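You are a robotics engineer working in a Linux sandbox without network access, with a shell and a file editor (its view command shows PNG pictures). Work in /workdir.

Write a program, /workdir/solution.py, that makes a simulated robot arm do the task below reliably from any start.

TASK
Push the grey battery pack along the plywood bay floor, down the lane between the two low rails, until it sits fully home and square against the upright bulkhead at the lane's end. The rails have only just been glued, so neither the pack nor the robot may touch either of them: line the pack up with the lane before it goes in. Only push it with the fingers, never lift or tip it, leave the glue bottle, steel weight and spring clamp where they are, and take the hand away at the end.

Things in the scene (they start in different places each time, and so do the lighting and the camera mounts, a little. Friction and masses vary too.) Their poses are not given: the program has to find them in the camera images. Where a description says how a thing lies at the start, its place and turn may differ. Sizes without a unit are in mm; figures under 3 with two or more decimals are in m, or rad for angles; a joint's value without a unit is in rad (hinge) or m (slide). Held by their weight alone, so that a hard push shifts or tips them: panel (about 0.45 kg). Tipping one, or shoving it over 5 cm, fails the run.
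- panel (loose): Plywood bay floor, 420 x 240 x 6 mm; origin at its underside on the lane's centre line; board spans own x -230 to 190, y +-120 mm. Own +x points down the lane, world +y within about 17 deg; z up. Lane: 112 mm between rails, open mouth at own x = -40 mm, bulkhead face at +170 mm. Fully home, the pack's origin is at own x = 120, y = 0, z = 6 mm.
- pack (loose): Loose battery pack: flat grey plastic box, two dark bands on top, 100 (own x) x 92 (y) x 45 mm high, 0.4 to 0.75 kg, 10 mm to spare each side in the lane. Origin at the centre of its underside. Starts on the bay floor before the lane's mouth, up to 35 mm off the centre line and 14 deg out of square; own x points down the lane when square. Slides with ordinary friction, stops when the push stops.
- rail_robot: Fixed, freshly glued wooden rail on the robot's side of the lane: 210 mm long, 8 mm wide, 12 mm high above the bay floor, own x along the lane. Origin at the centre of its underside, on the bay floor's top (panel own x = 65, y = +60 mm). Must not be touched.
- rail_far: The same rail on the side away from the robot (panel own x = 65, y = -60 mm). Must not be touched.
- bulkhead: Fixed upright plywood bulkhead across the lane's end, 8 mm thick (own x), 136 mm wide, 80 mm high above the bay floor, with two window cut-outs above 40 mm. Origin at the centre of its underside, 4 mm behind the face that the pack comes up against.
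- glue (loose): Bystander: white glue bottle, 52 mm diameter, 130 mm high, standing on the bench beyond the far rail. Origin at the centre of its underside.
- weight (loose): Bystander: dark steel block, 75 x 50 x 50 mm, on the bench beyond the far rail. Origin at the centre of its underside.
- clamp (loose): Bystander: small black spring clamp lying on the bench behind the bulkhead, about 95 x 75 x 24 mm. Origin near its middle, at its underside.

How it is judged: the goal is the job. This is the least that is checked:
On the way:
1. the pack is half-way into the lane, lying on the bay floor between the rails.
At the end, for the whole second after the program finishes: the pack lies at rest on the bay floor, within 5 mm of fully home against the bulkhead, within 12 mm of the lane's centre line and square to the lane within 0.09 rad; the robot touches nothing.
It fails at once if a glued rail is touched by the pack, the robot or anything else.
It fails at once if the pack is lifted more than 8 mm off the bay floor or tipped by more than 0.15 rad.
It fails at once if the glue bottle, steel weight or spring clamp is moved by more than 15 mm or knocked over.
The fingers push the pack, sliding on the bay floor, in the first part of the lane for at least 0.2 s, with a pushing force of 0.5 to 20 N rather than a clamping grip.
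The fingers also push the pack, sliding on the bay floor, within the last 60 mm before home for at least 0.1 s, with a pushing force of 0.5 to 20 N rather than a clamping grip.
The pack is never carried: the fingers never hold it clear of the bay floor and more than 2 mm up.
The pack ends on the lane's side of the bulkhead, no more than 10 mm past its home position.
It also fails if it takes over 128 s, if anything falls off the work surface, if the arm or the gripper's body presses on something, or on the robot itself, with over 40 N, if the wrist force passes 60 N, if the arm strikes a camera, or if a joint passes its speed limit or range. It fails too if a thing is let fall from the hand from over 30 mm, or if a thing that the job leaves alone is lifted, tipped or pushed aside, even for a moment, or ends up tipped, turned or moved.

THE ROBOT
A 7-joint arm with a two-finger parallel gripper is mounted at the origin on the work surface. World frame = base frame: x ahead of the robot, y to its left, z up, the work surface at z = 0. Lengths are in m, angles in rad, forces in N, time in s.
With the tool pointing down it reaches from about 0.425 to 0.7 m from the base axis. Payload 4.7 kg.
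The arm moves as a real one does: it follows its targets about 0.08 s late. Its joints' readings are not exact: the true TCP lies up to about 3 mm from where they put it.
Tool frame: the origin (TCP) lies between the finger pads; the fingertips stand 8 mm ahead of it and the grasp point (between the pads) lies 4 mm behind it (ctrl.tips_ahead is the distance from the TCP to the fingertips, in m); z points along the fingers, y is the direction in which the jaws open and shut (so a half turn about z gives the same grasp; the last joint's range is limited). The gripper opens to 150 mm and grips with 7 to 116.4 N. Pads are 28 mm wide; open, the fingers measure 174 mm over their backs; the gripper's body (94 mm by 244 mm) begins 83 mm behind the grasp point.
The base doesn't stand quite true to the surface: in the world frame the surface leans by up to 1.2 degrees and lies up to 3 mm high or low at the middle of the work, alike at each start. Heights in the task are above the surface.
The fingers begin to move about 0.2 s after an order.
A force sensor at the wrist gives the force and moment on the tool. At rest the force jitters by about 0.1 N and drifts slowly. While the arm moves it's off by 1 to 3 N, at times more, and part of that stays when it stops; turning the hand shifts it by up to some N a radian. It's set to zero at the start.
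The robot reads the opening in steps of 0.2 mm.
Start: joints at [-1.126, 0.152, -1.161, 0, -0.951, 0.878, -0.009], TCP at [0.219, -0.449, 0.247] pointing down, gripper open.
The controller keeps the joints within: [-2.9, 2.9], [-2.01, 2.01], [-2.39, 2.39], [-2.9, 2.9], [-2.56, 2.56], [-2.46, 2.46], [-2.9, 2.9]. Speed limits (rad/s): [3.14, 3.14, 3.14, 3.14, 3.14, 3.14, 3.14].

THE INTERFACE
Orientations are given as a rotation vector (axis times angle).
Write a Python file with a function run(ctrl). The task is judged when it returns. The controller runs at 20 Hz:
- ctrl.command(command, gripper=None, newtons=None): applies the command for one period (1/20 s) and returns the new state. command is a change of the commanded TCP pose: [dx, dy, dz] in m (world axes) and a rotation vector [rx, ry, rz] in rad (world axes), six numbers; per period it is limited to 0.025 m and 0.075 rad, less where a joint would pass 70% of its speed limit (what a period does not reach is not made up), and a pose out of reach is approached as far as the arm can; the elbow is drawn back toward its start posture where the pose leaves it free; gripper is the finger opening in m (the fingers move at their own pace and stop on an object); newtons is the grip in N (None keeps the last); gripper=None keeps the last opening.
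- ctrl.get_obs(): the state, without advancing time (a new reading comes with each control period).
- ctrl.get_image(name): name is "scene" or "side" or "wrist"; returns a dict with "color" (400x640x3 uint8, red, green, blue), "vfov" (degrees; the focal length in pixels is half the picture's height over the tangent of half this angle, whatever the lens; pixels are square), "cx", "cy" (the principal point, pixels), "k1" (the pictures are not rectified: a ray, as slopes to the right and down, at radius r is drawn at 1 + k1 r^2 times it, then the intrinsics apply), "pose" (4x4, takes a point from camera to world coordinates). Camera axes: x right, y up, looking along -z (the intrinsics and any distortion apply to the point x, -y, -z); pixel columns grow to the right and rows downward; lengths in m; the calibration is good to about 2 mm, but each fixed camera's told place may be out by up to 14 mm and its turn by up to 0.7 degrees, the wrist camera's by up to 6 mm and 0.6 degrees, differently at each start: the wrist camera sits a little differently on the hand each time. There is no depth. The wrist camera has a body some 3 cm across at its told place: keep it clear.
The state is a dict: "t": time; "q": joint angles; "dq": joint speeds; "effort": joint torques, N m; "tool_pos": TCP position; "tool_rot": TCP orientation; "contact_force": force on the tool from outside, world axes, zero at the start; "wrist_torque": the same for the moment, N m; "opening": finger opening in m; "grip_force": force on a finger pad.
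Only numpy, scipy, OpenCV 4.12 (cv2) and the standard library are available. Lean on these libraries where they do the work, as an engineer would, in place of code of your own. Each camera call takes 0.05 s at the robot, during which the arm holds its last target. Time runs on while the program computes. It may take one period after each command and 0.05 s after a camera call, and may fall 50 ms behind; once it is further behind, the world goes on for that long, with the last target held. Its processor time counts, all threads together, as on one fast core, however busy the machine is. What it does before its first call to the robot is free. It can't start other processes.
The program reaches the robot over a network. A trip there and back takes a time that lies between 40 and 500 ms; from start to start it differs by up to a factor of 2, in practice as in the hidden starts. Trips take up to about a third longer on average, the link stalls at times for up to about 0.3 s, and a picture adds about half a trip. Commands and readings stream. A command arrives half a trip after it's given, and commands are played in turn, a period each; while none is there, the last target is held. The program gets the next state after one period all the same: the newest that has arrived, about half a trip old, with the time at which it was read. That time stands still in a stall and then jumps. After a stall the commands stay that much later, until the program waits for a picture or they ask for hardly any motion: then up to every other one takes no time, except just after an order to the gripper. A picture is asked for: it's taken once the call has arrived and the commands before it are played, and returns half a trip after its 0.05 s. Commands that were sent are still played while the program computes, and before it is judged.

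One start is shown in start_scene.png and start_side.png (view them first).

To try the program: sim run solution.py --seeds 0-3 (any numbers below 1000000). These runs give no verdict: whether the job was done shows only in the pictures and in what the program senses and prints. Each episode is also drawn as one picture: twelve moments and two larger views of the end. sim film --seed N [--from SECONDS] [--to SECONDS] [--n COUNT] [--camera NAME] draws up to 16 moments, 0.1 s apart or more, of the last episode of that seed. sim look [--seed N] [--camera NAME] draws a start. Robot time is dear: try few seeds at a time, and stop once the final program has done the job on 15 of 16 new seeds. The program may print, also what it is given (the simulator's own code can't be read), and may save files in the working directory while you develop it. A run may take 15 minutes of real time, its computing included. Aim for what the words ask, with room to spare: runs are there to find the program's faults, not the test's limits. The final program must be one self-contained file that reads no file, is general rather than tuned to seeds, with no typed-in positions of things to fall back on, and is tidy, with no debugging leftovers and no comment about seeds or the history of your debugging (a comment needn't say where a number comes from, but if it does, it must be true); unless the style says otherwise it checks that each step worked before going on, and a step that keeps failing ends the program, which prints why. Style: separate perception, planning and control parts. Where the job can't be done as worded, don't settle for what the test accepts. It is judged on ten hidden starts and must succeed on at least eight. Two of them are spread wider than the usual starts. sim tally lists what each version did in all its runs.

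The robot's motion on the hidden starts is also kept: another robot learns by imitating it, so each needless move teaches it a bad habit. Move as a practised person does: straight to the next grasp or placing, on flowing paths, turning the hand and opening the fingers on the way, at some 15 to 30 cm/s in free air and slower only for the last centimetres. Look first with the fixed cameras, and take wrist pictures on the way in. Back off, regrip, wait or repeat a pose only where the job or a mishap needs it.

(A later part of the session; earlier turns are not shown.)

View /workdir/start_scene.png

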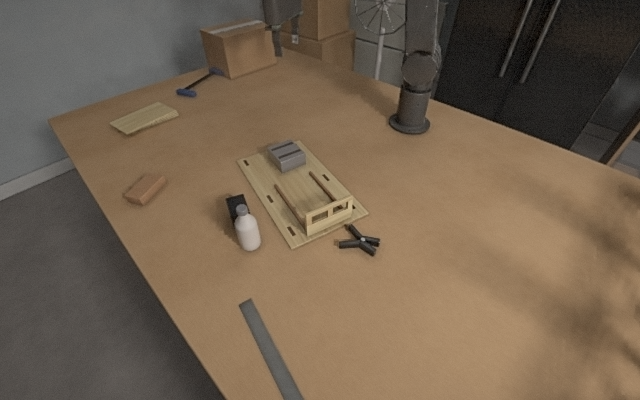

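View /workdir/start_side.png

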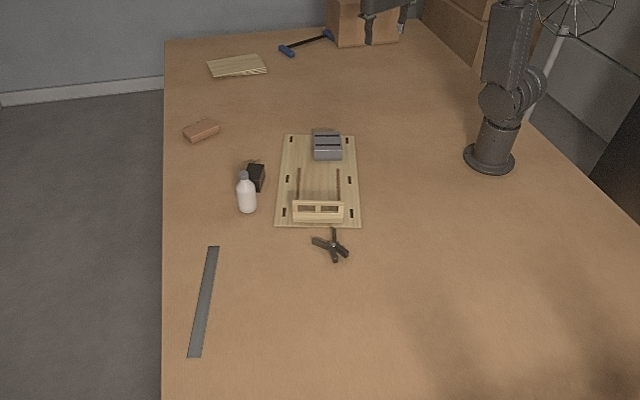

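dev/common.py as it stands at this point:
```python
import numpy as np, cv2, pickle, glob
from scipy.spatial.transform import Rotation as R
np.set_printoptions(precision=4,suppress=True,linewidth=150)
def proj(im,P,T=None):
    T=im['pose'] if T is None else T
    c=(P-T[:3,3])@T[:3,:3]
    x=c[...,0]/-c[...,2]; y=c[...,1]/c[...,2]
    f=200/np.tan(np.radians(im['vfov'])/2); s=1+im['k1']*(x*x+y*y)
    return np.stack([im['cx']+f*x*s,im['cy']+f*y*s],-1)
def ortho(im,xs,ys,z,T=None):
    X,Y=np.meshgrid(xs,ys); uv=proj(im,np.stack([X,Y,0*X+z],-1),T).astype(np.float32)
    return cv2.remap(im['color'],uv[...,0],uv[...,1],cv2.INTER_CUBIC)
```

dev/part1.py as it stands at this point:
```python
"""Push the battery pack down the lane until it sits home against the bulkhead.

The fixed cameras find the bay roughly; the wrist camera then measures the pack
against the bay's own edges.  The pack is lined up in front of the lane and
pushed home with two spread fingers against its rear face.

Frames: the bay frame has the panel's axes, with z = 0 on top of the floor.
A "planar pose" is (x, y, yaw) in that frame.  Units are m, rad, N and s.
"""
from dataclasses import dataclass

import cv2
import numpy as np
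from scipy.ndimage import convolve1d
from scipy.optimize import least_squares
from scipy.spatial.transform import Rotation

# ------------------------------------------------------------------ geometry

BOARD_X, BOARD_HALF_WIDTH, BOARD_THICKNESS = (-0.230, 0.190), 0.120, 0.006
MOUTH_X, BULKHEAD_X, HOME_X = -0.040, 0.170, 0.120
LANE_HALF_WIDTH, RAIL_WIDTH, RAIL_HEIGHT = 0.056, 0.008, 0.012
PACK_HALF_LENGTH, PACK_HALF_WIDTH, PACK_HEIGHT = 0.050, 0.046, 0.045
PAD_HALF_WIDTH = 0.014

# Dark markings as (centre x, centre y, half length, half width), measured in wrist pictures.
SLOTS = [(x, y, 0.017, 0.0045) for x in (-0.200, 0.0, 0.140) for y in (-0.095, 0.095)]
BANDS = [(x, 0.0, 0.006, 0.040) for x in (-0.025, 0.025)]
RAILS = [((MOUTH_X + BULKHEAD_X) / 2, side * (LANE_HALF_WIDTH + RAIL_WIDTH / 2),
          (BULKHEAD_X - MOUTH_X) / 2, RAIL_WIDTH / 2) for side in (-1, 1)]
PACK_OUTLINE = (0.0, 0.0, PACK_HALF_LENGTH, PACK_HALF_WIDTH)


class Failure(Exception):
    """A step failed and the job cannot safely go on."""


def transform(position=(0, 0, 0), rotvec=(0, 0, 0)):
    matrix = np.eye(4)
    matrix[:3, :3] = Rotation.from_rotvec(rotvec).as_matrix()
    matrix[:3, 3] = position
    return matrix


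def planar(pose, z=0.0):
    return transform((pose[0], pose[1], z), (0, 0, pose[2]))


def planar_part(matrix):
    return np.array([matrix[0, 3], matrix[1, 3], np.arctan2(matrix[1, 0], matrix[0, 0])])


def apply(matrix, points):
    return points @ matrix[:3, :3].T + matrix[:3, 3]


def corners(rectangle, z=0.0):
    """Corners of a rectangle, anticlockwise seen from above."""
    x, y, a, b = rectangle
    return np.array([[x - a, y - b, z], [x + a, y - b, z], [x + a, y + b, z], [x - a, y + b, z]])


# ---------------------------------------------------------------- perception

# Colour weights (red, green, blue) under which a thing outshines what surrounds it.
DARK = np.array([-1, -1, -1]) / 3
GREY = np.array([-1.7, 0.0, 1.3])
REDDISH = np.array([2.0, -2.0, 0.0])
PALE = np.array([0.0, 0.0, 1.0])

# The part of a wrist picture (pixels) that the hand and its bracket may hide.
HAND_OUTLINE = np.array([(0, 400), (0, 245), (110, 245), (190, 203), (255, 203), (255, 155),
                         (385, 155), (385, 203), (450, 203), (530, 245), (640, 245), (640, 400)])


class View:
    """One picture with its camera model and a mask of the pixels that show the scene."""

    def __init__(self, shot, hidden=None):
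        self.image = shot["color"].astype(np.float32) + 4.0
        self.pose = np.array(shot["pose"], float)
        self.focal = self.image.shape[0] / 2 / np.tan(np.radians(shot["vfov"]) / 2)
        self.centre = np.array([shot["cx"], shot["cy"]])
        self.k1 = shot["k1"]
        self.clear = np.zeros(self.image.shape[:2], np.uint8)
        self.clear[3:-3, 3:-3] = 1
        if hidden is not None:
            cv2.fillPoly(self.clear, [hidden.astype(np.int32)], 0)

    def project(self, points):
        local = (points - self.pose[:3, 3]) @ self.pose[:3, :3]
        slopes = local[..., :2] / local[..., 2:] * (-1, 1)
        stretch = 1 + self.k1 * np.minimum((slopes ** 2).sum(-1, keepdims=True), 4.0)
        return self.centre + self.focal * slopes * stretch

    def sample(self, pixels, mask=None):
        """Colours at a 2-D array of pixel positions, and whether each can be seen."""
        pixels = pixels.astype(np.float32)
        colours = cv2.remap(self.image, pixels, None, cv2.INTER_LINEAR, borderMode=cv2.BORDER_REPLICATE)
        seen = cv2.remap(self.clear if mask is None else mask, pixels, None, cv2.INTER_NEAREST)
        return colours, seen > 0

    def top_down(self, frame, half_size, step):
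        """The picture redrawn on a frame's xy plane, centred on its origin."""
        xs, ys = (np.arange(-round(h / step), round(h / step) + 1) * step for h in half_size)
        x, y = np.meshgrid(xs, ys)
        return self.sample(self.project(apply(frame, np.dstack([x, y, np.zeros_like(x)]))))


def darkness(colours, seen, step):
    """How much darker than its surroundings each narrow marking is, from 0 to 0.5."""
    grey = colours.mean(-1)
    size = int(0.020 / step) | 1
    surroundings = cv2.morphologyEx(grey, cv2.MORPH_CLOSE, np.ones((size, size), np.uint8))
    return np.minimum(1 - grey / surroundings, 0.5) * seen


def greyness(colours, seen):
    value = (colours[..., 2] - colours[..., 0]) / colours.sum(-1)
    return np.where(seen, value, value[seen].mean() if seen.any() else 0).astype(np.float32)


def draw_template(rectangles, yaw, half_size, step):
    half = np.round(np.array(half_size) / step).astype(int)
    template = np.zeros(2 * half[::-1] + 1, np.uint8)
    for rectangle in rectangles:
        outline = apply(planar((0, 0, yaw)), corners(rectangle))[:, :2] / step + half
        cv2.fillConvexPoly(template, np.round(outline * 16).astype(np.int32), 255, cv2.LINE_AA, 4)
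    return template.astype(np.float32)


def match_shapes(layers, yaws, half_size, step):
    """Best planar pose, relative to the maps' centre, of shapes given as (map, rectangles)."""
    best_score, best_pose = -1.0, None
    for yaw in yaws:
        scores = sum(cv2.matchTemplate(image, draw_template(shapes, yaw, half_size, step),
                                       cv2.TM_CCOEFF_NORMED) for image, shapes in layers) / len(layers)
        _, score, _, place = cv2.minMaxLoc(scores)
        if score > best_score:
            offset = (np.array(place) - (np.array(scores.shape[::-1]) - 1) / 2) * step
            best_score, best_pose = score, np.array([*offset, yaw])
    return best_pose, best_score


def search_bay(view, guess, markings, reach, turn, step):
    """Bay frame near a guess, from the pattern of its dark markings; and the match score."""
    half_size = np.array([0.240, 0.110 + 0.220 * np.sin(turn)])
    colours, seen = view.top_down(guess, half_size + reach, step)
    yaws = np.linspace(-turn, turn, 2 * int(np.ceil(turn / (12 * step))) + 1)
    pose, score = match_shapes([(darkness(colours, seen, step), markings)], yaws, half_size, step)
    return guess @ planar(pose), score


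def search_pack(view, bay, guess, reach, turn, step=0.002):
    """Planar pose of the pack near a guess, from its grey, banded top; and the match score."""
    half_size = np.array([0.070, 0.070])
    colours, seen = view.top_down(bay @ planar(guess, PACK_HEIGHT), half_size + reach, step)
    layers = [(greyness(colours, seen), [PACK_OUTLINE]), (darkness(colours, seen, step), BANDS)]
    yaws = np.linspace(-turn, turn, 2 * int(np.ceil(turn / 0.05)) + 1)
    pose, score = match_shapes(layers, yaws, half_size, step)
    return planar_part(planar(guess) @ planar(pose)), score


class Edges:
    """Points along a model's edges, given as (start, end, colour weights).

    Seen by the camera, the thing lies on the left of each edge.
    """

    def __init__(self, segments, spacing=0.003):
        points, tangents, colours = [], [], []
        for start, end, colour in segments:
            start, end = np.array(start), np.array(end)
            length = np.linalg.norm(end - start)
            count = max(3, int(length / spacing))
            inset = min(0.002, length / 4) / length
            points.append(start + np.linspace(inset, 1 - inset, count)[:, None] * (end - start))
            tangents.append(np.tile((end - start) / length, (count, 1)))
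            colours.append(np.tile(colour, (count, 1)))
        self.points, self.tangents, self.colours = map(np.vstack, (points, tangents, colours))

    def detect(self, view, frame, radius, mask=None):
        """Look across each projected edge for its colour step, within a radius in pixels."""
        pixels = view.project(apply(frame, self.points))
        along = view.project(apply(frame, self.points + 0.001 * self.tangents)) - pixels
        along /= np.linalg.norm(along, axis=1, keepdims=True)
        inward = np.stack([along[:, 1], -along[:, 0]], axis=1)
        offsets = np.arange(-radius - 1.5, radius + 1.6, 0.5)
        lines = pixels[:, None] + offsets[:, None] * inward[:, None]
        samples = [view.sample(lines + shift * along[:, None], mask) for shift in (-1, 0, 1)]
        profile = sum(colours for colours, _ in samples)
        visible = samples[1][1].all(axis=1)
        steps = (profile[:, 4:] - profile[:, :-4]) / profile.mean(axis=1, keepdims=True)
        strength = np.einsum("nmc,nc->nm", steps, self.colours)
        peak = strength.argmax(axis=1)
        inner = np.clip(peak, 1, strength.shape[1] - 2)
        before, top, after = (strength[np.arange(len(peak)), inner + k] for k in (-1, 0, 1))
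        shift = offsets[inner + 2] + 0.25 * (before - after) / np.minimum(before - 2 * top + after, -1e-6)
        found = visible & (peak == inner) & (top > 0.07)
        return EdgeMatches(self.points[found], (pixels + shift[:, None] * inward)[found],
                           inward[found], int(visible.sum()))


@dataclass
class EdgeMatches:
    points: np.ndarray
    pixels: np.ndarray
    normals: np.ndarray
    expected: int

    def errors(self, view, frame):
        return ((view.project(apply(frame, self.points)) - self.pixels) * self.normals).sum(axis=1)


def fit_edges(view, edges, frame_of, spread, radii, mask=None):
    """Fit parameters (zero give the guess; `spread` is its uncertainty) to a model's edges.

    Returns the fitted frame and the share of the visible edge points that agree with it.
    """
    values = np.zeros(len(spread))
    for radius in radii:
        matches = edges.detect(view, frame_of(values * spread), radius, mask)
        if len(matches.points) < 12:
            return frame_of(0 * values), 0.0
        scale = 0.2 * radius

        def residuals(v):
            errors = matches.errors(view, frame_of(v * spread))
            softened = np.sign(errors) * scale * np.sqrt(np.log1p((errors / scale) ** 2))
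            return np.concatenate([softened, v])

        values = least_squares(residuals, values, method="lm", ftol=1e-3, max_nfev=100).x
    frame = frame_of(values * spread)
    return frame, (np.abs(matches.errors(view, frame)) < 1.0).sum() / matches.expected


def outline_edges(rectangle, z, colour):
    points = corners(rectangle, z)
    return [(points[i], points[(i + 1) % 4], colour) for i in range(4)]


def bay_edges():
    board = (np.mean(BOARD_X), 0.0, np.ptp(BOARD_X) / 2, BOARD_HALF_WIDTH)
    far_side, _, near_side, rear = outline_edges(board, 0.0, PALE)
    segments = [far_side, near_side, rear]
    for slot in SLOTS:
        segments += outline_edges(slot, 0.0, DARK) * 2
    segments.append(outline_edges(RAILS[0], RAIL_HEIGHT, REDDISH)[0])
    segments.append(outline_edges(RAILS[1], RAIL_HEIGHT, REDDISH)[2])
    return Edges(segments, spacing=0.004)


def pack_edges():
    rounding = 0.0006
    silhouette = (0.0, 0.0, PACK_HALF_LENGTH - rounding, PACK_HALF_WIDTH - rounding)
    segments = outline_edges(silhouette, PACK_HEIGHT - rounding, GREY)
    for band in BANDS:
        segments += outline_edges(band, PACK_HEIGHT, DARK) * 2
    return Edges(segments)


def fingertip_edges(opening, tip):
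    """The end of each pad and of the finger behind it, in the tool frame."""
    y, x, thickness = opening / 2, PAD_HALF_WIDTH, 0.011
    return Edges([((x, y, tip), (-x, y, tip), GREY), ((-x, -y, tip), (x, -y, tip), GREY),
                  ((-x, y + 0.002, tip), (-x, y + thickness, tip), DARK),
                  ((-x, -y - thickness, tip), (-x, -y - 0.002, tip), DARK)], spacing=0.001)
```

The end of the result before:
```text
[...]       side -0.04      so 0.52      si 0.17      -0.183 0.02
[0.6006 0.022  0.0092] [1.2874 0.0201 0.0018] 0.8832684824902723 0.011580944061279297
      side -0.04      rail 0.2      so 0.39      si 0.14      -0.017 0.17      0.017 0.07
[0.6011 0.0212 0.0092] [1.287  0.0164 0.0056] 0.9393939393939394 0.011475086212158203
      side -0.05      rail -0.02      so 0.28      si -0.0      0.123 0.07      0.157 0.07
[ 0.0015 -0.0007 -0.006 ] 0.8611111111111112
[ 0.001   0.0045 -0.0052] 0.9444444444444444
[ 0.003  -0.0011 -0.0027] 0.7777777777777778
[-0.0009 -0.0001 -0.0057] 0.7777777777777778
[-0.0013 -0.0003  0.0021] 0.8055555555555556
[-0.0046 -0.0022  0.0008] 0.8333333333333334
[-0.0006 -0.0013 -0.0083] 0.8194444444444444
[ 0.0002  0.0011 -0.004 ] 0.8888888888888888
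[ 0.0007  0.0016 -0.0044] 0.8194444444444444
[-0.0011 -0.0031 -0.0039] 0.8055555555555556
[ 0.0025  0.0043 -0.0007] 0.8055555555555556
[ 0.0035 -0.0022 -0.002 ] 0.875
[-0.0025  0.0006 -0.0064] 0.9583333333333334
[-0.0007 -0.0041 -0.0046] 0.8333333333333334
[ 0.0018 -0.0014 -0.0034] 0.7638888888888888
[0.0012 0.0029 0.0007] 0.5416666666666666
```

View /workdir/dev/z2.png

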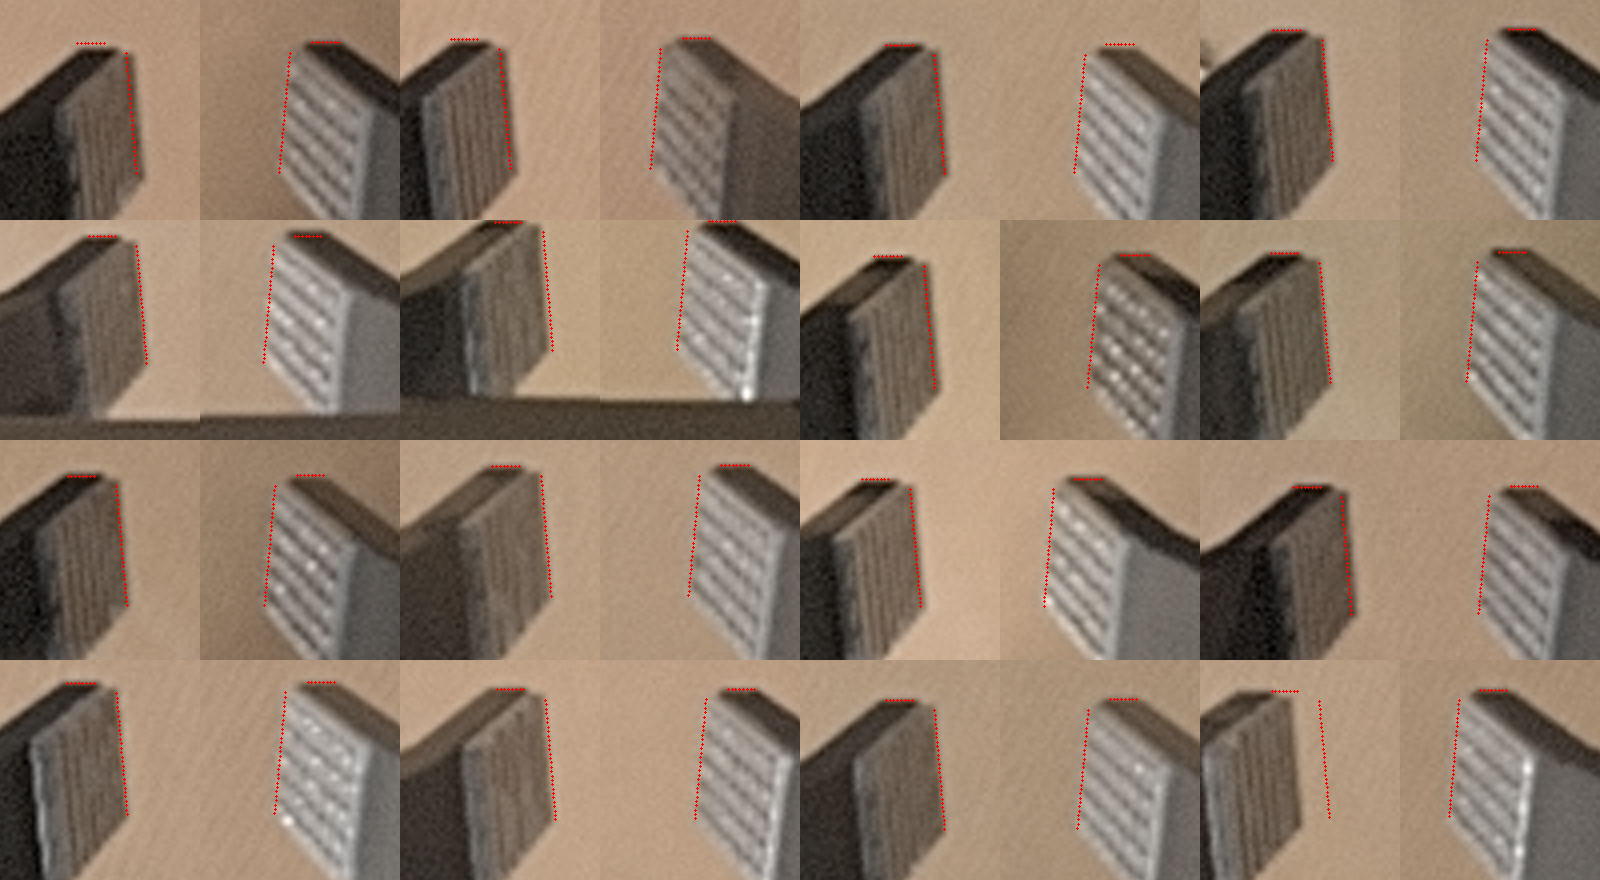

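```bash
cd /workdir/dev; python3 - <<'E'
s=open('part1.py').read()
i=s.index('def fingertip_edges')
s=s[:i]+'''def fingertip_edges(opening, tip):
    """The end of each pad and of the finger behind it, in the tool frame."""
    x, inner, outer = PAD_HALF_WIDTH, opening / 2 + 0.001, opening / 2 + 0.011
    return Edges([((x, inner, tip), (-x, inner, tip), GREY),
                  ((-x, -inner, tip), (x, -inner, tip), GREY),
                  ((-x, inner + 0.001, tip), (-x, outer, tip), DARK),
                  ((-x, -outer, tip), (-x, -inner - 0.001, tip), DARK)], spacing=0.001)


def tool_pose(state):
    return transform(state["tool_pos"], state["tool_rot"])


class Perception:
    """Keeps the bay's frame (in the world) and the pack's planar pose up to date."""

    def __init__(self, ctrl):
        self.ctrl = ctrl
        self.bay_edges, self.pack_edges = bay_edges(), pack_edges()
        self.bay = self.pack = None
        self.mount_correction = np.eye(4)
        self.seen_closely = False

    def survey(self):
        """Find the bay and the pack roughly, anywhere in reach, with the fixed cameras."""
        workspace = planar((0.56, 0.0, np.pi / 2), BOARD_THICKNESS)
        sightings = []
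        for name in ("side", "scene"):
            view = View(self.ctrl.get_image(name))
            bay, _ = search_bay(view, workspace, SLOTS + RAILS, reach=0.25, turn=0.55, step=0.004)
            bay, bay_score = search_bay(view, bay, SLOTS + RAILS, reach=0.012, turn=0.05, step=0.002)
            forecourt = ((BOARD_X[0] + MOUTH_X) / 2, 0.0, 0.0)
            pack, pack_score = search_pack(view, bay, forecourt, reach=0.08, turn=0.45)
            print(f"{name} {planar_part(bay)} {bay_score:.2f} {pack} {pack_score:.2f}")  #DBG
            if bay_score > 0.25 and pack_score > 0.4:
                sightings.append((bay_score + pack_score, planar_part(bay), pack))
        if not sightings:
            return False
        best_bay = max(sightings, key=lambda s: s[0])[1]
        agreeing = [s[1:] for s in sightings if np.linalg.norm(s[1][:2] - best_bay[:2]) < 0.05]
        bay, self.pack = np.mean(agreeing, axis=0)
        self.bay = planar(bay, BOARD_THICKNESS)
        return True

    def calibrate_wrist(self):
        """Correct the wrist camera's told mounting by where it sees the open fingertips."""
        view = View(self.ctrl.get_image("wrist"))
        state = self.ctrl.get_obs()
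        tool = tool_pose(state)
        seen_tool, agreement = fit_edges(
            view, fingertip_edges(state["opening"], self.ctrl.tips_ahead),
            lambda v: tool @ transform(v[:3], (0, 0, v[3])),
            spread=np.array([0.005, 0.005, 0.002, 0.004]), radii=(12, 5, 2))
        d = np.linalg.inv(tool) @ seen_tool; print("cal", d[:3, 3] * 1e3, d[1, 0], agreement)  #DBG
        if agreement > 0.65:
            self.mount_correction = np.linalg.inv(view.pose) @ tool @ np.linalg.inv(seen_tool) @ view.pose
        else:
            print("Fingertips not seen clearly; using the wrist camera's told mounting.")

    def measure(self, expected_pack):
        """Measure the bay and the pack in one wrist picture; False if the fit is doubtful."""
        view = View(self.ctrl.get_image("wrist"), HAND_OUTLINE)
        view.pose = view.pose @ self.mount_correction
        if self.seen_closely:
            guess, spread = self.bay, np.array([0.003, 0.003, 0.001, 0.002, 0.002, 0.005])
        else:
            guess, _ = search_bay(view, self.bay, SLOTS, reach=0.034, turn=0.06, step=0.002)
            spread = np.array([0.005, 0.005, 0.005, 0.015, 0.015, 0.02])
        rough_pack, _ = search_pack(view, guess, expected_pack, reach=0.03, turn=0.25)

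        beside_pack = view.clear.copy()
        box = np.vstack([corners((0, 0, PACK_HALF_LENGTH + 0.002, PACK_HALF_WIDTH + 0.002), z)
                         for z in (0.0, PACK_HEIGHT)])
        outline = view.project(apply(guess @ planar(rough_pack), box)).astype(np.int32)
        cv2.fillConvexPoly(beside_pack, cv2.convexHull(outline), 0)
        bay, bay_agreement = fit_edges(view, self.bay_edges, lambda v: guess @ transform(v[:3], v[3:]),
                                       spread, radii=(8, 4, 2), mask=beside_pack)

        start = planar_part(np.linalg.inv(bay) @ guess @ planar(rough_pack))
        pack, pack_agreement = fit_edges(view, self.pack_edges, lambda v: bay @ planar(start + v[:3], v[3]),
                                         np.array([0.005, 0.005, 0.05, 0.002]), radii=(6, 3, 2))
        pk = np.linalg.inv(bay) @ pack; st = self.ctrl.get_obs(); tl = np.linalg.inv(pack) @ tool_pose(st); print(f"t={st['t']:.1f} bay {bay[:3, 3] * 1e3} {np.degrees(Rotation.from_matrix(bay[:3, :3]).as_euler('ZYX'))} q={bay_agreement:.2f},{pack_agreement:.2f} pack {planar_part(pk) * (1e3, 1e3, 57.3)} z={pk[2, 3] * 1e3:.1f} exp {np.array(expected_pack) * (1e3, 1e3, 57.3)} tool {tl[:3, 3] * 1e3} {np.degrees(np.arctan2(-tl[1, 0], -tl[0, 0])):.1f}")  #DBG
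        if min(bay_agreement, pack_agreement) < 0.55:
            return False
        self.bay, self.pack, self.seen_closely = bay, planar_part(np.linalg.inv(bay) @ pack), True
        return True


# ------------------------------------------------------------------ planning

# A hand pose is (x, y, z, yaw) of the TCP in the bay frame, fingers down, camera leading.
PUSH_HEIGHT = 0.030         # fingertips half-way up the pack, well above the rails
CLEAR_HEIGHT = 0.068        # fingertips above the pack
LOOK_HEIGHT = 0.150
WIDE_OPENING = 0.150
PUSH_OPENING = 0.064        # both fingers bear on the rear face, inside the lane's width
REAR_CONTACT = PACK_HALF_LENGTH + PAD_HALF_WIDTH
STANDOFF = 0.009            # gap between finger and pack before a push

GATE_X = MOUTH_X - PACK_HALF_LENGTH - 0.010     # pack lined up just short of the mouth
CHECK_X = HOME_X - 0.030                        # last look before the bulkhead
SEATING = 0.0015            # pushed this far past home, so that the pack really seats
HOME_TOLERANCE = np.array([0.002, 0.008, 0.05])
MIN_CLEARANCE = 0.004       # no push is made that would pass closer to a rail

# Two fingers steer the pack only while the push stays inside their friction
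# cone (slip angle) and its line of action stays between them (lever).
MAX_SLIP_ANGLE = 0.25
MAX_LEVER = 0.024

TRAVEL_SPEED, NEAR_SPEED, LANE_SPEED, STEER_SPEED, SEAT_SPEED = 0.26, 0.15, 0.09, 0.04, 0.03


@dataclass
class Waypoint:
    pose: np.ndarray
    speed: float
    opening: float = None   # ordered as the hand sets off toward this waypoint


def hand_at(pack, ahead, left, height):
    """The hand pose, square to the pack, at an offset in the pack's own axes."""
    x, y, yaw = planar_part(planar(pack) @ planar((ahead, left, 0)))
    return np.array([x, y, height, yaw])


def pack_path(start, goal, count=8):
    """Pack poses along the arc (steady turn and slip) from start to goal."""
    start, goal = np.array(start), np.array(goal)
    share = np.linspace(0, 1, count + 1)[:, None]
    poses = start + share * (goal - start)
    chord = goal - start
    poses[:, :2] += share * (1 - share) * chord[2] / 2 * np.array([chord[1], -chord[0]])
    return poses


def rail_clearance(poses):
    """The least distance between the pack's outline and a rail over these poses."""
    ring = corners(PACK_OUTLINE)
    outline = np.vstack([np.linspace(a, b, 50) for a, b in zip(ring, np.roll(ring, -1, axis=0))])
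    points = np.vstack([apply(planar(pose), outline)[:, :2] for pose in poses])
    return min(np.linalg.norm(np.maximum(np.abs(points - rail[:2]) - rail[2:], 0), axis=1).min()
               for rail in np.array(RAILS))


def can_steer(start, goal):
    """Whether the pack follows two fingers on its rear face from start to goal."""
    dx, dy, turn = np.subtract(goal, start)
    slip = np.arctan2(dy, dx) - (start[2] + goal[2]) / 2
    lever = PACK_HALF_LENGTH * (slip + PACK_HALF_LENGTH * turn / np.hypot(dx, dy))
    return abs(slip) <= MAX_SLIP_ANGLE and abs(lever) <= MAX_LEVER


def gate_pose(pack):
    """Where the pack is to stand lined up, leaving it enough run to come square."""
    return np.array([max(GATE_X, pack[0] + 0.008 + 0.07 * abs(pack[2])), 0.0, 0.0])


def side_shift(pack):
    """How far to push the pack to its own left so that a plain arc leads to the gate."""
    wanted_y = -pack[2] / 2 * (gate_pose(pack)[0] - pack[0])
    return (wanted_y - pack[1]) / np.cos(pack[2])


def needs_side_push(pack):
    return abs(side_shift(pack)) > 0.004 and not can_steer(pack, gate_pose(pack))


def lane_route(pack, goal_x):
    """Pack poses down the lane, easing onto the centre line on the way."""
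    run = goal_x - pack[0]
    easing = max(0.05, abs(pack[1]) / 0.08)
    if run > easing + 0.01:
        return np.vstack([pack_path(pack, (pack[0] + easing, 0, 0), 4), (goal_x, 0, 0)])
    return pack_path(pack, (goal_x, pack[1] * max(0.0, 1 - run / easing), 0), 4)


def plan_look(pack):
    return [Waypoint(hand_at(pack, -REAR_CONTACT, 0, LOOK_HEIGHT), TRAVEL_SPEED, WIDE_OPENING)]


def plan_side_push(pack):
    """Push the pack's side with one pad, then slip round behind it.

    Returns the waypoints and the poses that the pack should pass through.
    """
    shift = side_shift(pack)
    way = np.sign(shift)
    moved = planar_part(planar(pack) @ planar((0, shift, 0)))
    touching = way * (WIDE_OPENING / 2 - PACK_HALF_WIDTH)
    free = touching - way * STANDOFF
    behind = -REAR_CONTACT - STANDOFF
    return [Waypoint(hand_at(pack, 0, free - way * 0.006, CLEAR_HEIGHT), NEAR_SPEED),
            Waypoint(hand_at(pack, 0, free, PUSH_HEIGHT), 0.10),
            Waypoint(hand_at(moved, 0, touching, PUSH_HEIGHT), STEER_SPEED)], pack_path(pack, moved)


def plan_go_behind(pack, side_way):
    free = side_way * (WIDE_OPENING / 2 - PACK_HALF_WIDTH - STANDOFF)
    behind = -REAR_CONTACT - STANDOFF
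    return [Waypoint(hand_at(pack, -0.004, free, PUSH_HEIGHT), 0.05),
            Waypoint(hand_at(pack, behind + 0.006, 0.3 * free, PUSH_HEIGHT), NEAR_SPEED),
            Waypoint(hand_at(pack, behind - 0.004, 0, PUSH_HEIGHT), 0.08, PUSH_OPENING)]


def plan_descent(pack):
    behind = -REAR_CONTACT - STANDOFF
    return [Waypoint(hand_at(pack, behind - 0.006, 0, CLEAR_HEIGHT), NEAR_SPEED, PUSH_OPENING),
            Waypoint(hand_at(pack, behind, 0, PUSH_HEIGHT), 0.10)]


def plan_rear_push(route, grip, speed):
    """Hand waypoints that take the pack along a route; `grip` is (ahead, left) of the TCP."""
    return [Waypoint(hand_at(pose, *grip, PUSH_HEIGHT), speed) for pose in route]


def plan_withdrawal(hand):
    return [Waypoint(hand_at(hand[[0, 1, 3]], -0.015, 0, hand[2]), 0.08),
            Waypoint(hand_at(hand[[0, 1, 3]], -0.040, 0, LOOK_HEIGHT), 0.20)]


# ------------------------------------------------------------------- control

PERIOD = 0.05
TURN_SPEED = 1.25
FORCE_LIMIT = 20.0
FINGERS_DOWN = transform(rotvec=(0, np.pi, 0))


class Arm:
    """Streams smooth motions through waypoints, watching the wrist force."""

    def __init__(self, ctrl):
        self.ctrl = ctrl

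    def hand(self, bay):
        """The present hand pose in the bay frame."""
        local = np.linalg.inv(bay) @ tool_pose(self.ctrl.get_obs()) @ FINGERS_DOWN.T
        return np.array([*local[:3, 3], planar_part(local)[2]])

    def follow(self, bay, waypoints, blend=0.4):
        """Run through the waypoints without stopping, rounding corners over `blend` seconds."""
        start = self.hand(bay)
        poses = np.array([start] + [w.pose for w in waypoints])
        steps = np.diff(poses, axis=0)
        durations = np.maximum(np.linalg.norm(steps[:, :3], axis=1) / [w.speed for w in waypoints],
                               np.abs(steps[:, 3]) / TURN_SPEED)
        knots = np.concatenate([[0], np.cumsum(durations)])
        half = round(blend / 2 / PERIOD)
        times = np.arange(-half, np.ceil(knots[-1] / PERIOD) + half + 1) * PERIOD
        window = np.hanning(2 * half + 3)[1:-1]
        path = np.column_stack([np.interp(times, knots, column) for column in poses.T])
        path = convolve1d(path, window / window.sum(), axis=0, mode="nearest")

        def world(pose):
            return bay @ transform(pose[:3], (0, 0, pose[3])) @ FINGERS_DOWN

        state = self.ctrl.get_obs()
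        rest_force = np.array(state["contact_force"])
        target = tool_pose(state)
        lean = Rotation.from_matrix(world(start)[:3, :3].T @ target[:3, :3]).as_rotvec()
        orders = [(t - half * PERIOD, w.opening) for t, w in zip(knots, waypoints) if w.opening]
        for time, pose, left in zip(times, path, np.linspace(1, 0, len(path))):
            goal = world(pose) @ transform(rotvec=left * lean)
            turn = Rotation.from_matrix(goal[:3, :3] @ target[:3, :3].T).as_rotvec()
            opening = orders.pop(0)[1] if orders and time >= orders[0][0] else None
            state = self.ctrl.command(np.concatenate([goal[:3, 3] - target[:3, 3], turn]), gripper=opening)
            target = goal
            force = np.linalg.norm(state["contact_force"] - rest_force)
            if force > FORCE_LIMIT:
                raise Failure(f"the hand met an unexpected force of {force:.0f} N")

    def await_opening(self, opening):
        for _ in range(40):
            if abs(self.ctrl.get_obs()["opening"] - opening) < 0.004:
                return
            self.ctrl.command(np.zeros(6))
        raise Failure("the fingers did not reach their opening")


# ----------------------------------------------------------------------- job

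TRIES = 3


class Job:
    def __init__(self, ctrl):
        self.eyes, self.arm = Perception(ctrl), Arm(ctrl)

    def move(self, waypoints, blend=0.4):
        self.arm.follow(self.eyes.bay, waypoints, blend)

    def look(self, expected_pack):
        if not any(self.eyes.measure(expected_pack) for _ in range(TRIES)):
            raise Failure("the wrist camera cannot make out the pack and the bay")

    def push(self, waypoints, route):
        if rail_clearance(route) < MIN_CLEARANCE:
            raise Failure("the next push would take the pack too close to a rail")
        self.move(waypoints)

    def grip(self):
        hand = self.arm.hand(self.eyes.bay)
        return planar_part(np.linalg.inv(planar(self.eyes.pack)) @ planar(hand[[0, 1, 3]]))[:2]

    def do(self):
        if not any(self.eyes.survey() for _ in range(TRIES)):
            raise Failure("the fixed cameras cannot find the bay and the pack")
        self.eyes.calibrate_wrist()
        self.move(plan_look(self.eyes.pack), blend=0.8)
        self.look(self.eyes.pack)
        pack = self.eyes.pack
        if needs_side_push(pack):
            waypoints, route = plan_side_push(pack)
            self.push(waypoints + plan_go_behind(route[-1], np.sign(side_shift(pack))), route)
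            self.look(route[-1])
            self.arm.await_opening(PUSH_OPENING)
            approach = []
        else:
            approach = plan_descent(pack)
        route = pack_path(self.eyes.pack, gate_pose(self.eyes.pack))
        self.push(approach + plan_rear_push(route, (-REAR_CONTACT, 0), STEER_SPEED), route)
        self.look(route[-1])
        for goal, speed in ((CHECK_X, LANE_SPEED), (HOME_X + SEATING, SEAT_SPEED)):
            route = lane_route(self.eyes.pack, goal)
            self.push(plan_rear_push(route[1:], self.grip(), speed), route)
            self.look(route[-1])
        self.move(plan_withdrawal(self.arm.hand(self.eyes.bay)))


def run(ctrl):
    try:
        Job(ctrl).do()
    except Failure as failure:
        print(f"Stopped: {failure}.")
'''
open('main.py','w').write(s)
E
cat > wrap.py <<'E'

_run = run
def run(ctrl):
    import pickle, time
    np.set_printoptions(precision=2, suppress=True, linewidth=200)
    class W:
        tips_ahead = ctrl.tips_ahead
        log = []; pics = []
        def get_obs(s): return ctrl.get_obs()
        def command(s, c, **k):
            o = ctrl.command(c, **k); s.log.append((np.array(c), k, o)); return o
        def get_image(s, n):
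            im = ctrl.get_image(n); s.pics.append((n, im, ctrl.get_obs(), len(s.log))); return im
    w = W()
    try: _run(w)
    finally: pickle.dump((w.log, w.pics), open('/workdir/dev/logs/%d.pkl' % (time.time() * 1000), 'wb'))
E
mkdir -p logs; cat main.py wrap.py > dbg.py; cd ..; sim run dev/dbg.py --seeds 0-1
```

```text
seed 0: ran (19.09 s, 0.05 s of it while the program computed)
  peaks (forces smoothed over 0.04 s; joint_speed as a share of its limit): {'wrist_N': 8.08, 'joint_speed': 0.3}
  printed:
    side [0.6  0.03 1.28] 0.51 [-0.13  0.03  0.1 ] 0.73
    scene [0.59 0.01 1.27] 0.59 [-0.13  0.03  0.1 ] 0.78
    cal [ 2.95 -0.8  -3.19] -0.005035520804891699 1.0
    t=4.9 bay [600.54  25.03   5.97] [73.49  0.74  0.05] q=0.94,0.98 pack [-127.22   29.11    6.65] z=-0.3 exp [-128.     30.      5.73] tool [-76.99  11.31 148.46] -1.8
    t=9.0 bay [602.09  25.17   6.29] [73.41  0.76  0.05] q=0.98,0.98 pack [-123.22    1.03    7.  ] z=-0.8 exp [-123.64   -1.58    6.65] tool [-74.36  -1.8   30.22] 0.0
    t=10.9 bay [601.92  24.44   6.23] [73.39  0.76  0.09] q=1.00,0.98 pack [-98.04   0.54   0.06] z=-0.6 exp [-100.    0.    0.] tool [-64.36  -0.33  30.78] 0.0
    t=14.0 bay [601.49  24.32   5.73] [73.44  0.78  0.13] q=0.96,0.84 pack [90.04 -0.28 -0.13] z=-0.4 exp [90.  0.  0.] tool [-64.26  -0.37  30.76] 0.1
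    t=16.1 bay [601.47  24.27   5.72] [73.45  0.78  0.14] q=0.98,0.88 pack [120.11  -0.14  -0.04] z=-0.3 exp [121.5  -0.1   0. ] tool [-64.28  -0.5   30.24] 0.0
seed 1: ran (17.12 s, 0.17 s of it while the program computed)
  peaks (forces smoothed over 0.04 s; joint_speed as a share of its limit): {'wrist_N': 4.86, 'joint_speed': 0.28}
  printed:
    side [0.55 0.17 1.83] 0.31 [-0.14 -0.01 -0.05] 0.86
    scene [0.56 0.17 1.83] 0.43 [-0.14 -0.01 -0.05] 0.76
    cal [ 2.05  4.53 -2.37] -0.0029630682542521715 0.9027777777777778
    t=5.5 bay [549.36 172.52   3.73] [105.6    1.11  -0.47] q=0.96,1.00 pack [-139.48   -5.67   -2.58] z=-0.3 exp [-138.     -8.     -2.86] tool [-72.41  -5.04 149.08] -1.3
    t=8.7 bay [549.63 172.15   3.31] [105.55   1.13  -0.49] q=1.00,0.99 pack [-93.17  -2.19   0.08] z=-0.6 exp [-100.    0.    0.] tool [-65.92   0.79  31.14] 0.2
    t=12.0 bay [549.57 171.85   3.08] [105.58   1.14  -0.47] q=0.85,0.89 pack [88.96  1.28 -0.19] z=-0.3 exp [90.  0.  0.] tool [-65.16   0.73  29.84] 0.2
    t=14.1 bay [549.7  171.89   3.08] [105.61   1.15  -0.44] q=0.87,0.88 pack [119.04   1.14  -0.12] z=0.8 exp [121.5    0.45   0.  ] tool [-63.9  -0.6  29.8] 0.4
seed 0 drawn, picture: /workdir/pics/film_4_0.png
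seed 1 drawn, picture: /workdir/pics/film_4_1.png
2 run
```

View /workdir/pics/film_4_0.png

```bash
cd /workdir/dev; cat > show.py <<'E'
from common import *
import sys
fs=sorted(glob.glob('logs/*'))[-int(sys.argv[1]):]
rows=[]
for f in fs:
    log,pics=pickle.load(open(f,'rb'))
    w=[p[1]['color'][:290,130:510] for p in pics if p[0]=='wrist'][1:6]
    w+= [0*w[0]]*(5-len(w)); rows.append(np.hstack(w))
    if len(sys.argv)>2:
        print(f,[p[3] for p in pics])
        for i,(c,k,o) in list(enumerate(log))[pics[3][3]::3]:
            Rm=R.from_rotvec(o['tool_rot']).as_matrix(); print(i,round(o['t'],2),(o['tool_pos']*1e3).round(1),(Rm.T@o['contact_force']).round(1),round(o['opening'],3),round(o['grip_force'],1),round(np.linalg.norm(c[:3])*20e3))
cv2.imwrite('z.png',np.vstack(rows)[...,::-1])
E
python3 show.py 2 v
```

View /workdir/dev/z.png

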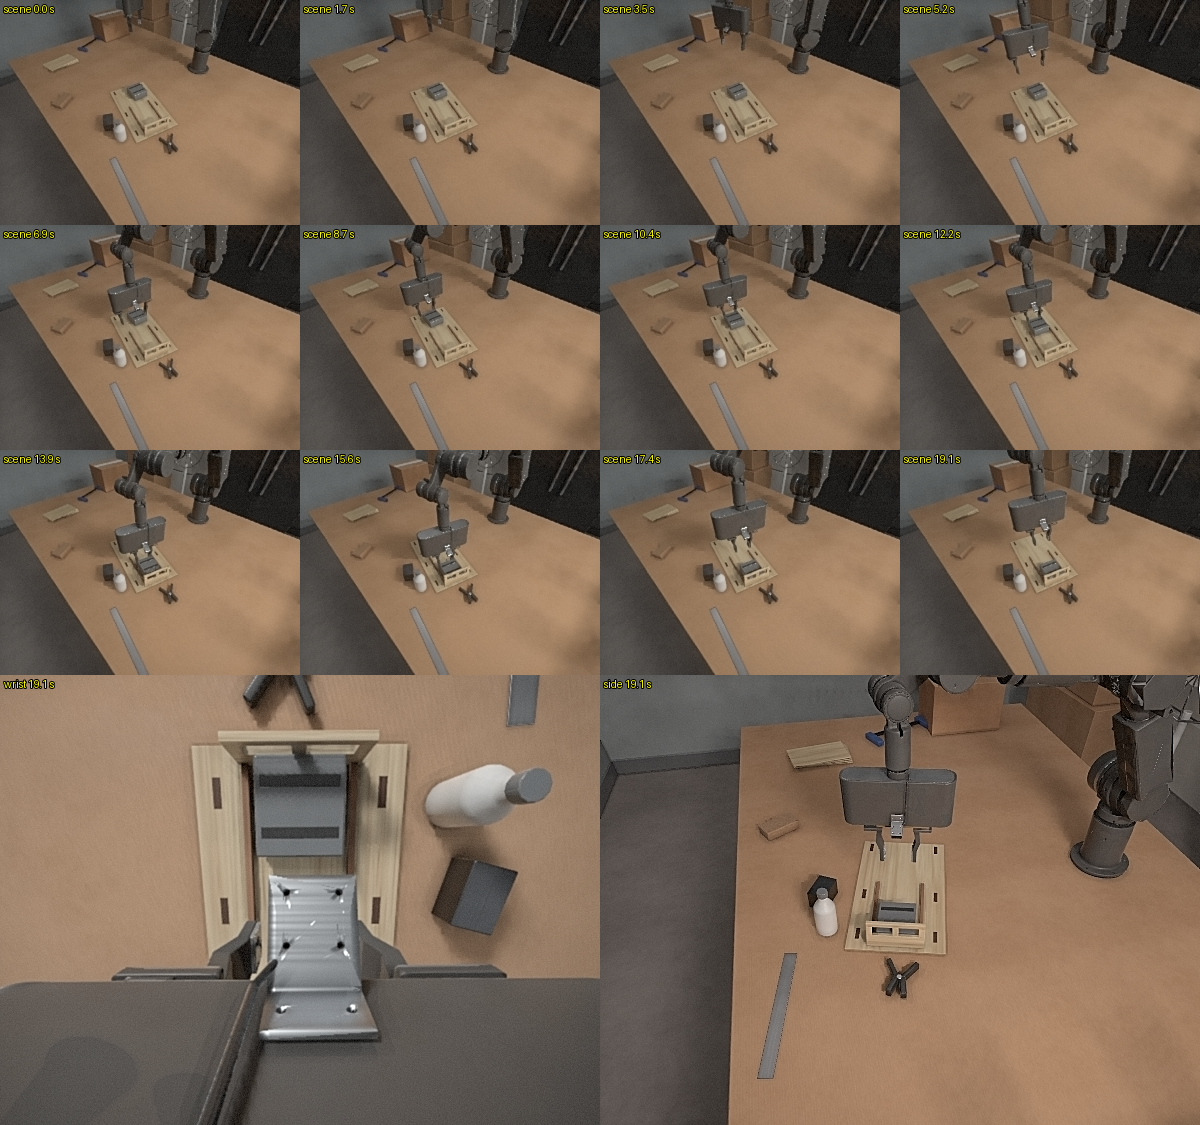

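```text
logs/1799213683067.pkl [0, 0, 0, 64, 116, 166, 197]
64 5.54 [611.6 -27.  156.5] [-0.7  0.  -0.1] 0.15 0.0 0
67 5.69 [611.7 -27.3 156.5] [-2.   0.3  0.2] 0.15 0.0 33
70 5.84 [611.8 -27.5 156.5] [-1.1  0.2 -0. ] 0.15 0.0 117
73 5.99 [611.8 -27.1 156.5] [-1.3  0.9  0. ] 0.15 0.0 150
76 6.12 [612.6 -27.2 156.4] [-1.6  0.5 -0.6] 0.14 0.0 148
79 6.28 [613.8 -27.2 142.9] [-1.3  0.2 -1. ] 0.106 0.0 127
82 6.39 [611.8 -27.1 125.4] [-2.  -0.2  1.2] 0.082 0.0 103
85 6.58 [610.5 -28.  105.5] [-1.5  0.9 -1.3] 0.064 0.0 86
88 6.74 [610.3 -29.9  81.6] [-0.   0.8 -0.8] 0.064 0.0 45
91 6.89 [609.5 -30.5  64.1] [-0.8  0.2  0.6] 0.064 0.0 40
94 7.02 [609.1 -30.9  51.9] [-0.8  0.6  0.3] 0.064 0.0 40
97 7.19 [607.9 -27.1  39.8] [-1.7  0.7  1. ] 0.064 0.0 40
100 7.32 [607.2 -22.1  36.9] [-1.3  1.  -0.8] 0.064 1.2 40
103 7.46 [606.3 -20.7  35. ] [ 5.2  0.1 -3.9] 0.064 2.2 40
106 7.62 [603.8 -12.7  34.9] [0.2 0.9 2.3] 0.064 0.7 40
109 7.78 [601.8  -4.4  36.2] [0.9 0.5 0.7] 0.064 0.7 35
112 7.94 [599.6   2.1  36.8] [ 0.6 -0.3  0.5] 0.064 0.8 14
115 8.07 [597.7   7.2  36.9] [-1.1  0.5  1.5] 0.064 0.8 1
118 8.88 [593.3  19.3  36.9] [-1.4  0.4 -0.2] 0.064 0.0 8
121 9.06 [593.3  19.   36.9] [-1.4  0.3  0.1] 0.064 0.0 54
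124 9.19 [593.3  18.9  36.9] [-1.4  0.2 -0.1] 0.064 0.0 88
127 9.36 [593.2  19.   36.6] [-0.3  0.2 -0. ] 0.064 0.0 90
130 9.5 [591.9  21.5  36.2] [ 0.8  0.2 -0.1] 0.064 1.0 90
133 9.62 [589.7  26.3  36.2] [ 5.   1.3 -0.4] 0.064 1.7 90
136 9.8 [584.4  43.5  35.8] [ 1.6  0.3 -2.1] 0.064 1.1 90
139 9.9 [581.4  53.5  35.6] [0.7 0.4 0.1] 0.064 0.9 90
142 10.08 [576.5  70.2  35.2] [ 1.  -0.9 -0.1] 0.064 1.0 90
145 10.23 [572.8  83.4  34.9] [ 1.   0.1 -1.7] 0.064 1.0 90
148 10.38 [569.2  96.6  34.6] [ 1.1 -0.2 -0.4] 0.064 1.0 90
151 10.53 [565.7 109.   34.4] [ 1.7  0.5 -0.2] 0.064 1.0 90
154 10.7 [561.8 123.3  34.1] [ 1.2  0.4 -0.9] 0.064 1.0 90
157 10.83 [559.  133.3  33.9] [-0.4  0.9 -0.7] 0.064 1.0 90
160 10.99 [555.2 146.7  33.6] [ 1. -0.  0.] 0.064 0.8 66
163 11.15 [551.1 160.8  33.4] [ 0.3 -0.2  1.9] 0.064 0.8 16
166 12.02 [540.8 194.6  32.2] [-0.9  0.1  0.1] 0.064 0.0 0
169 12.17 [541.6 194.6  32.5] [-1.4  0.2  0.1] 0.064 0.0 7
172 12.28 [541.8 194.5  32.5] [-1.3  0.2  0. ] 0.064 0.0 23
175 12.36 [541.9 194.5  32.6] [-1.4  0.1 -0.1] 0.064 0.0 30
178 12.58 [542.  194.6  32.6] [-1.1  0.1 -0. ] 0.064 0.0 30
181 12.77 [541.3 196.5  32.6] [1.  0.6 0.9] 0.064 0.8 30
184 12.88 [540.5 199.   32.6] [-1.4 -0.1  0.9] 0.064 0.5 30
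187 13.04 [539.3 202.8  32.7] [0.1 0.4 0.8] 0.064 0.8 30
190 13.22 [537.8 208.2  32.8] [ 0.6 -0.4  0.8] 0.064 0.7 26
193 13.32 [536.9 211.1  32.7] [-0.3 -0.5  1.6] 0.064 0.7 10
196 13.5 [535.4 216.2  32.6] [-0.   0.5  1.4] 0.064 0.7 0
199 14.28 [534.  225.4  32.6] [ 0.2  1.4 -0.3] 0.064 0.8 7
202 14.42 [534.1 225.7  32.6] [ 0.1  1.6 -0.1] 0.064 0.8 47
205 14.57 [534.1 225.8  32.6] [ 0.6  1.7 -0.4] 0.064 1.1 107
208 14.73 [534.1 225.8  32.6] [ 0.6  1.5 -0.4] 0.064 1.1 187
211 14.85 [534.3 225.9  32.5] [-1.6  1.4 -0.5] 0.064 0.3 200
214 14.98 [537.7 222.4  32.7] [-1.6  0.2 -0.4] 0.064 0.0 195
217 15.18 [540.  207.4  53.2] [0.2 0.5 2.3] 0.064 0.0 118
220 15.33 [542.4 201.9  84.6] [-0.6  0.1  0.4] 0.064 0.0 17
logs/1799213685517.pkl [0, 0, 0, 57, 125, 152, 203, 233]
57 4.95 [ 512.9 -160.9  156.7] [3.1 0.6 0.3] 0.15 0.0 0
60 5.17 [ 513.8 -158.2  156.5] [2.5 0.8 0.4] 0.15 0.0 33
63 5.27 [ 514.1 -157.5  156.5] [ 2.1  0.3 -0. ] 0.15 0.0 117
66 5.42 [ 514.3 -156.8  156.4] [1.7 0.7 0.2] 0.15 0.0 150
69 5.54 [ 514.6 -156.2  156.3] [ 2.1  0.7 -0.2] 0.15 0.0 150
72 5.79 [ 523.8 -144.9  146.8] [ 3.4 -0.2 -1.8] 0.15 0.0 150
75 5.88 [ 527.3 -136.9  136.5] [ 2.7 -0.  -0.7] 0.15 0.0 136
78 6.08 [ 536.1 -116.5  112.3] [0.8 0.8 0.3] 0.15 0.0 106
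81 6.22 [ 542.8 -103.1   96.8] [ 3.2  1.4 -0.5] 0.15 0.0 98
84 6.34 [548.  -93.8  84.2] [ 1.9  1.2 -0.5] 0.15 0.0 63
87 6.53 [551.4 -84.9  69.4] [ 2.5  1.6 -1. ] 0.15 0.0 39
90 6.69 [555.4 -85.   52.3] [ 1.1 -1.  -0.5] 0.15 0.0 40
93 6.8 [557.  -87.4  43.2] [1.8 1.2 0.9] 0.15 0.0 40
96 6.97 [560.2 -88.3  33.6] [1.8 1.3 1.1] 0.15 0.0 40
99 7.11 [564.6 -90.1  34.4] [ 2.   1.5 -0.6] 0.15 0.0 40
102 7.28 [572.2 -91.2  35.6] [2.6 1.8 1.6] 0.15 0.5 31
105 7.37 [577.1 -91.7  36.4] [1.5 1.2 0.6] 0.15 0.5 22
108 7.58 [586.5 -92.8  36.9] [1.5 1.  1.3] 0.15 0.5 85
111 7.72 [591.8 -93.5  37. ] [1.2 1.4 1. ] 0.15 0.5 141
114 7.89 [594.  -94.1  37.2] [1.2 1.  0.3] 0.15 0.5 145
117 8.03 [593.4 -96.6  37.9] [1.4 0.4 0. ] 0.15 0.0 107
120 8.17 [ 586.6 -108.4   38.1] [ 0.4  2.4 -0.7] 0.15 0.0 40
123 8.32 [ 572.9 -138.7   38. ] [ 3.4  0.  -0.9] 0.15 0.0 3
126 9.07 [ 555.5 -165.8   38.3] [ 1.6  0.6 -0. ] 0.064 0.0 1
129 9.23 [ 555.5 -165.9   38.3] [1.7 0.7 0.1] 0.064 0.0 16
132 9.38 [ 555.4 -165.9   38.3] [ 1.6  0.5 -0. ] 0.064 0.0 36
135 9.46 [ 555.5 -165.7   38.3] [ 1.9  0.6 -0.1] 0.064 0.0 40
138 9.66 [ 555.  -162.2   38.1] [ 2.6  0.1 -0.1] 0.064 0.0 40
141 9.82 [ 555.4 -157.5   38.4] [1.7 0.1 0.1] 0.064 0.0 40
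144 9.97 [ 555.2 -151.8   38.5] [2.9 1.9 1.5] 0.064 0.5 37
147 10.09 [ 554.9 -146.9   38.4] [2.6 0.3 0.7] 0.064 0.5 17
150 10.24 [ 554.9 -141.2   38.4] [1.7 1.9 0.3] 0.064 0.4 1
153 11.0 [ 555.5 -130.8   38.5] [1.6 0.4 0.2] 0.064 0.0 2
156 11.14 [ 555.5 -130.8   38.5] [ 1.9  0.8 -0. ] 0.064 0.0 36
159 11.3 [ 555.5 -130.8   38.5] [1.8 0.6 0. ] 0.064 0.0 82
162 11.45 [ 555.5 -130.8   38.5] [1.8 0.7 0.3] 0.064 0.0 90
165 11.6 [ 556.  -128.4   38.5] [4.1 0.6 0.5] 0.064 0.6 90
168 11.73 [ 558.1 -119.1   38.4] [ 3.7 -0.8  0.6] 0.064 0.5 90
171 11.88 [ 560.8 -106.5   37.7] [ 4.6  1.3 -1.1] 0.064 0.8 90
174 12.05 [565.2 -91.3  37. ] [2.8 0.9 0.4] 0.064 0.7 90
177 12.18 [568.7 -82.8  36.9] [4.  0.3 0. ] 0.064 0.7 90
180 12.32 [573.  -70.8  36.8] [1.1 0.5 1. ] 0.064 0.3 90
183 12.44 [576.6 -60.2  36.9] [2.5 1.6 0.3] 0.064 0.5 90
186 12.62 [581.6 -44.3  36.9] [2.4 0.9 0.7] 0.064 0.4 90
189 12.78 [585.8 -30.3  36.7] [2.8 1.4 0.7] 0.064 0.5 90
192 12.94 [589.9 -16.6  36.6] [3.  0.4 0.9] 0.064 0.5 90
195 13.09 [593.8  -3.7  36.4] [2.2 0.1 1.1] 0.064 0.5 87
198 13.26 [598.1  10.7  36.2] [2.3 0.8 1. ] 0.064 0.5 50
201 13.38 [601.3  21.5  36. ] [2.6 0.2 1.4] 0.064 0.5 7
204 14.15 [609.5  49.3  35.8] [2.2 0.9 0.4] 0.064 0.3 1
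207 14.28 [609.5  49.3  35.8] [2.3 0.9 0.4] 0.064 0.3 12
210 14.43 [609.5  49.3  35.8] [2.4 0.8 0.5] 0.064 0.3 27
213 14.59 [609.5  49.3  35.8] [2.3 0.8 0.6] 0.064 0.3 30
216 14.73 [609.5  49.6  35.7] [3.6 0.5 0.3] 0.064 0.6 30
219 14.83 [609.9  51.4  35.7] [3.3 1.  0.2] 0.064 0.6 30
222 14.94 [610.6  54.5  35.6] [ 3.5  0.8 -0.6] 0.064 0.6 30
225 15.19 [612.4  62.   35.3] [ 2.9  0.3 -1.7] 0.064 0.8 29
228 15.31 [613.8  65.4  35.1] [ 3.5  1.1 -0.9] 0.064 0.8 18
231 15.47 [615.6  70.2  35. ] [ 3.4  0.6 -1.3] 0.064 0.8 3
234 16.18 [618.1  78.   34.9] [ 4.5  1.6 -2.2] 0.064 1.4 2
237 16.38 [618.1  78.   34.9] [ 4.7  1.7 -2.1] 0.064 1.4 32
240 16.52 [618.1  78.   34.9] [ 4.9  1.6 -2.4] 0.064 1.7 81
243 16.67 [618.2  78.1  34.9] [ 6.1  0.8 -2.2] 0.064 2.1 166
246 16.77 [618.3  78.7  34.9] [ 4.8  0.5 -1. ] 0.064 1.8 200
249 16.98 [619.3  73.9  40.9] [0.2 1.6 0.8] 0.064 0.0 200
252 17.09 [616.1  66.1  53.6] [ 1.7 -0.7  0.5] 0.064 0.0 157
255 17.2 [607.6  59.5  73.2] [3.6 1.9 2. ] 0.064 0.0 44
258 17.41 [611.9  50.5 117.9] [1.9 1.2 0.9] 0.064 0.0 0
```

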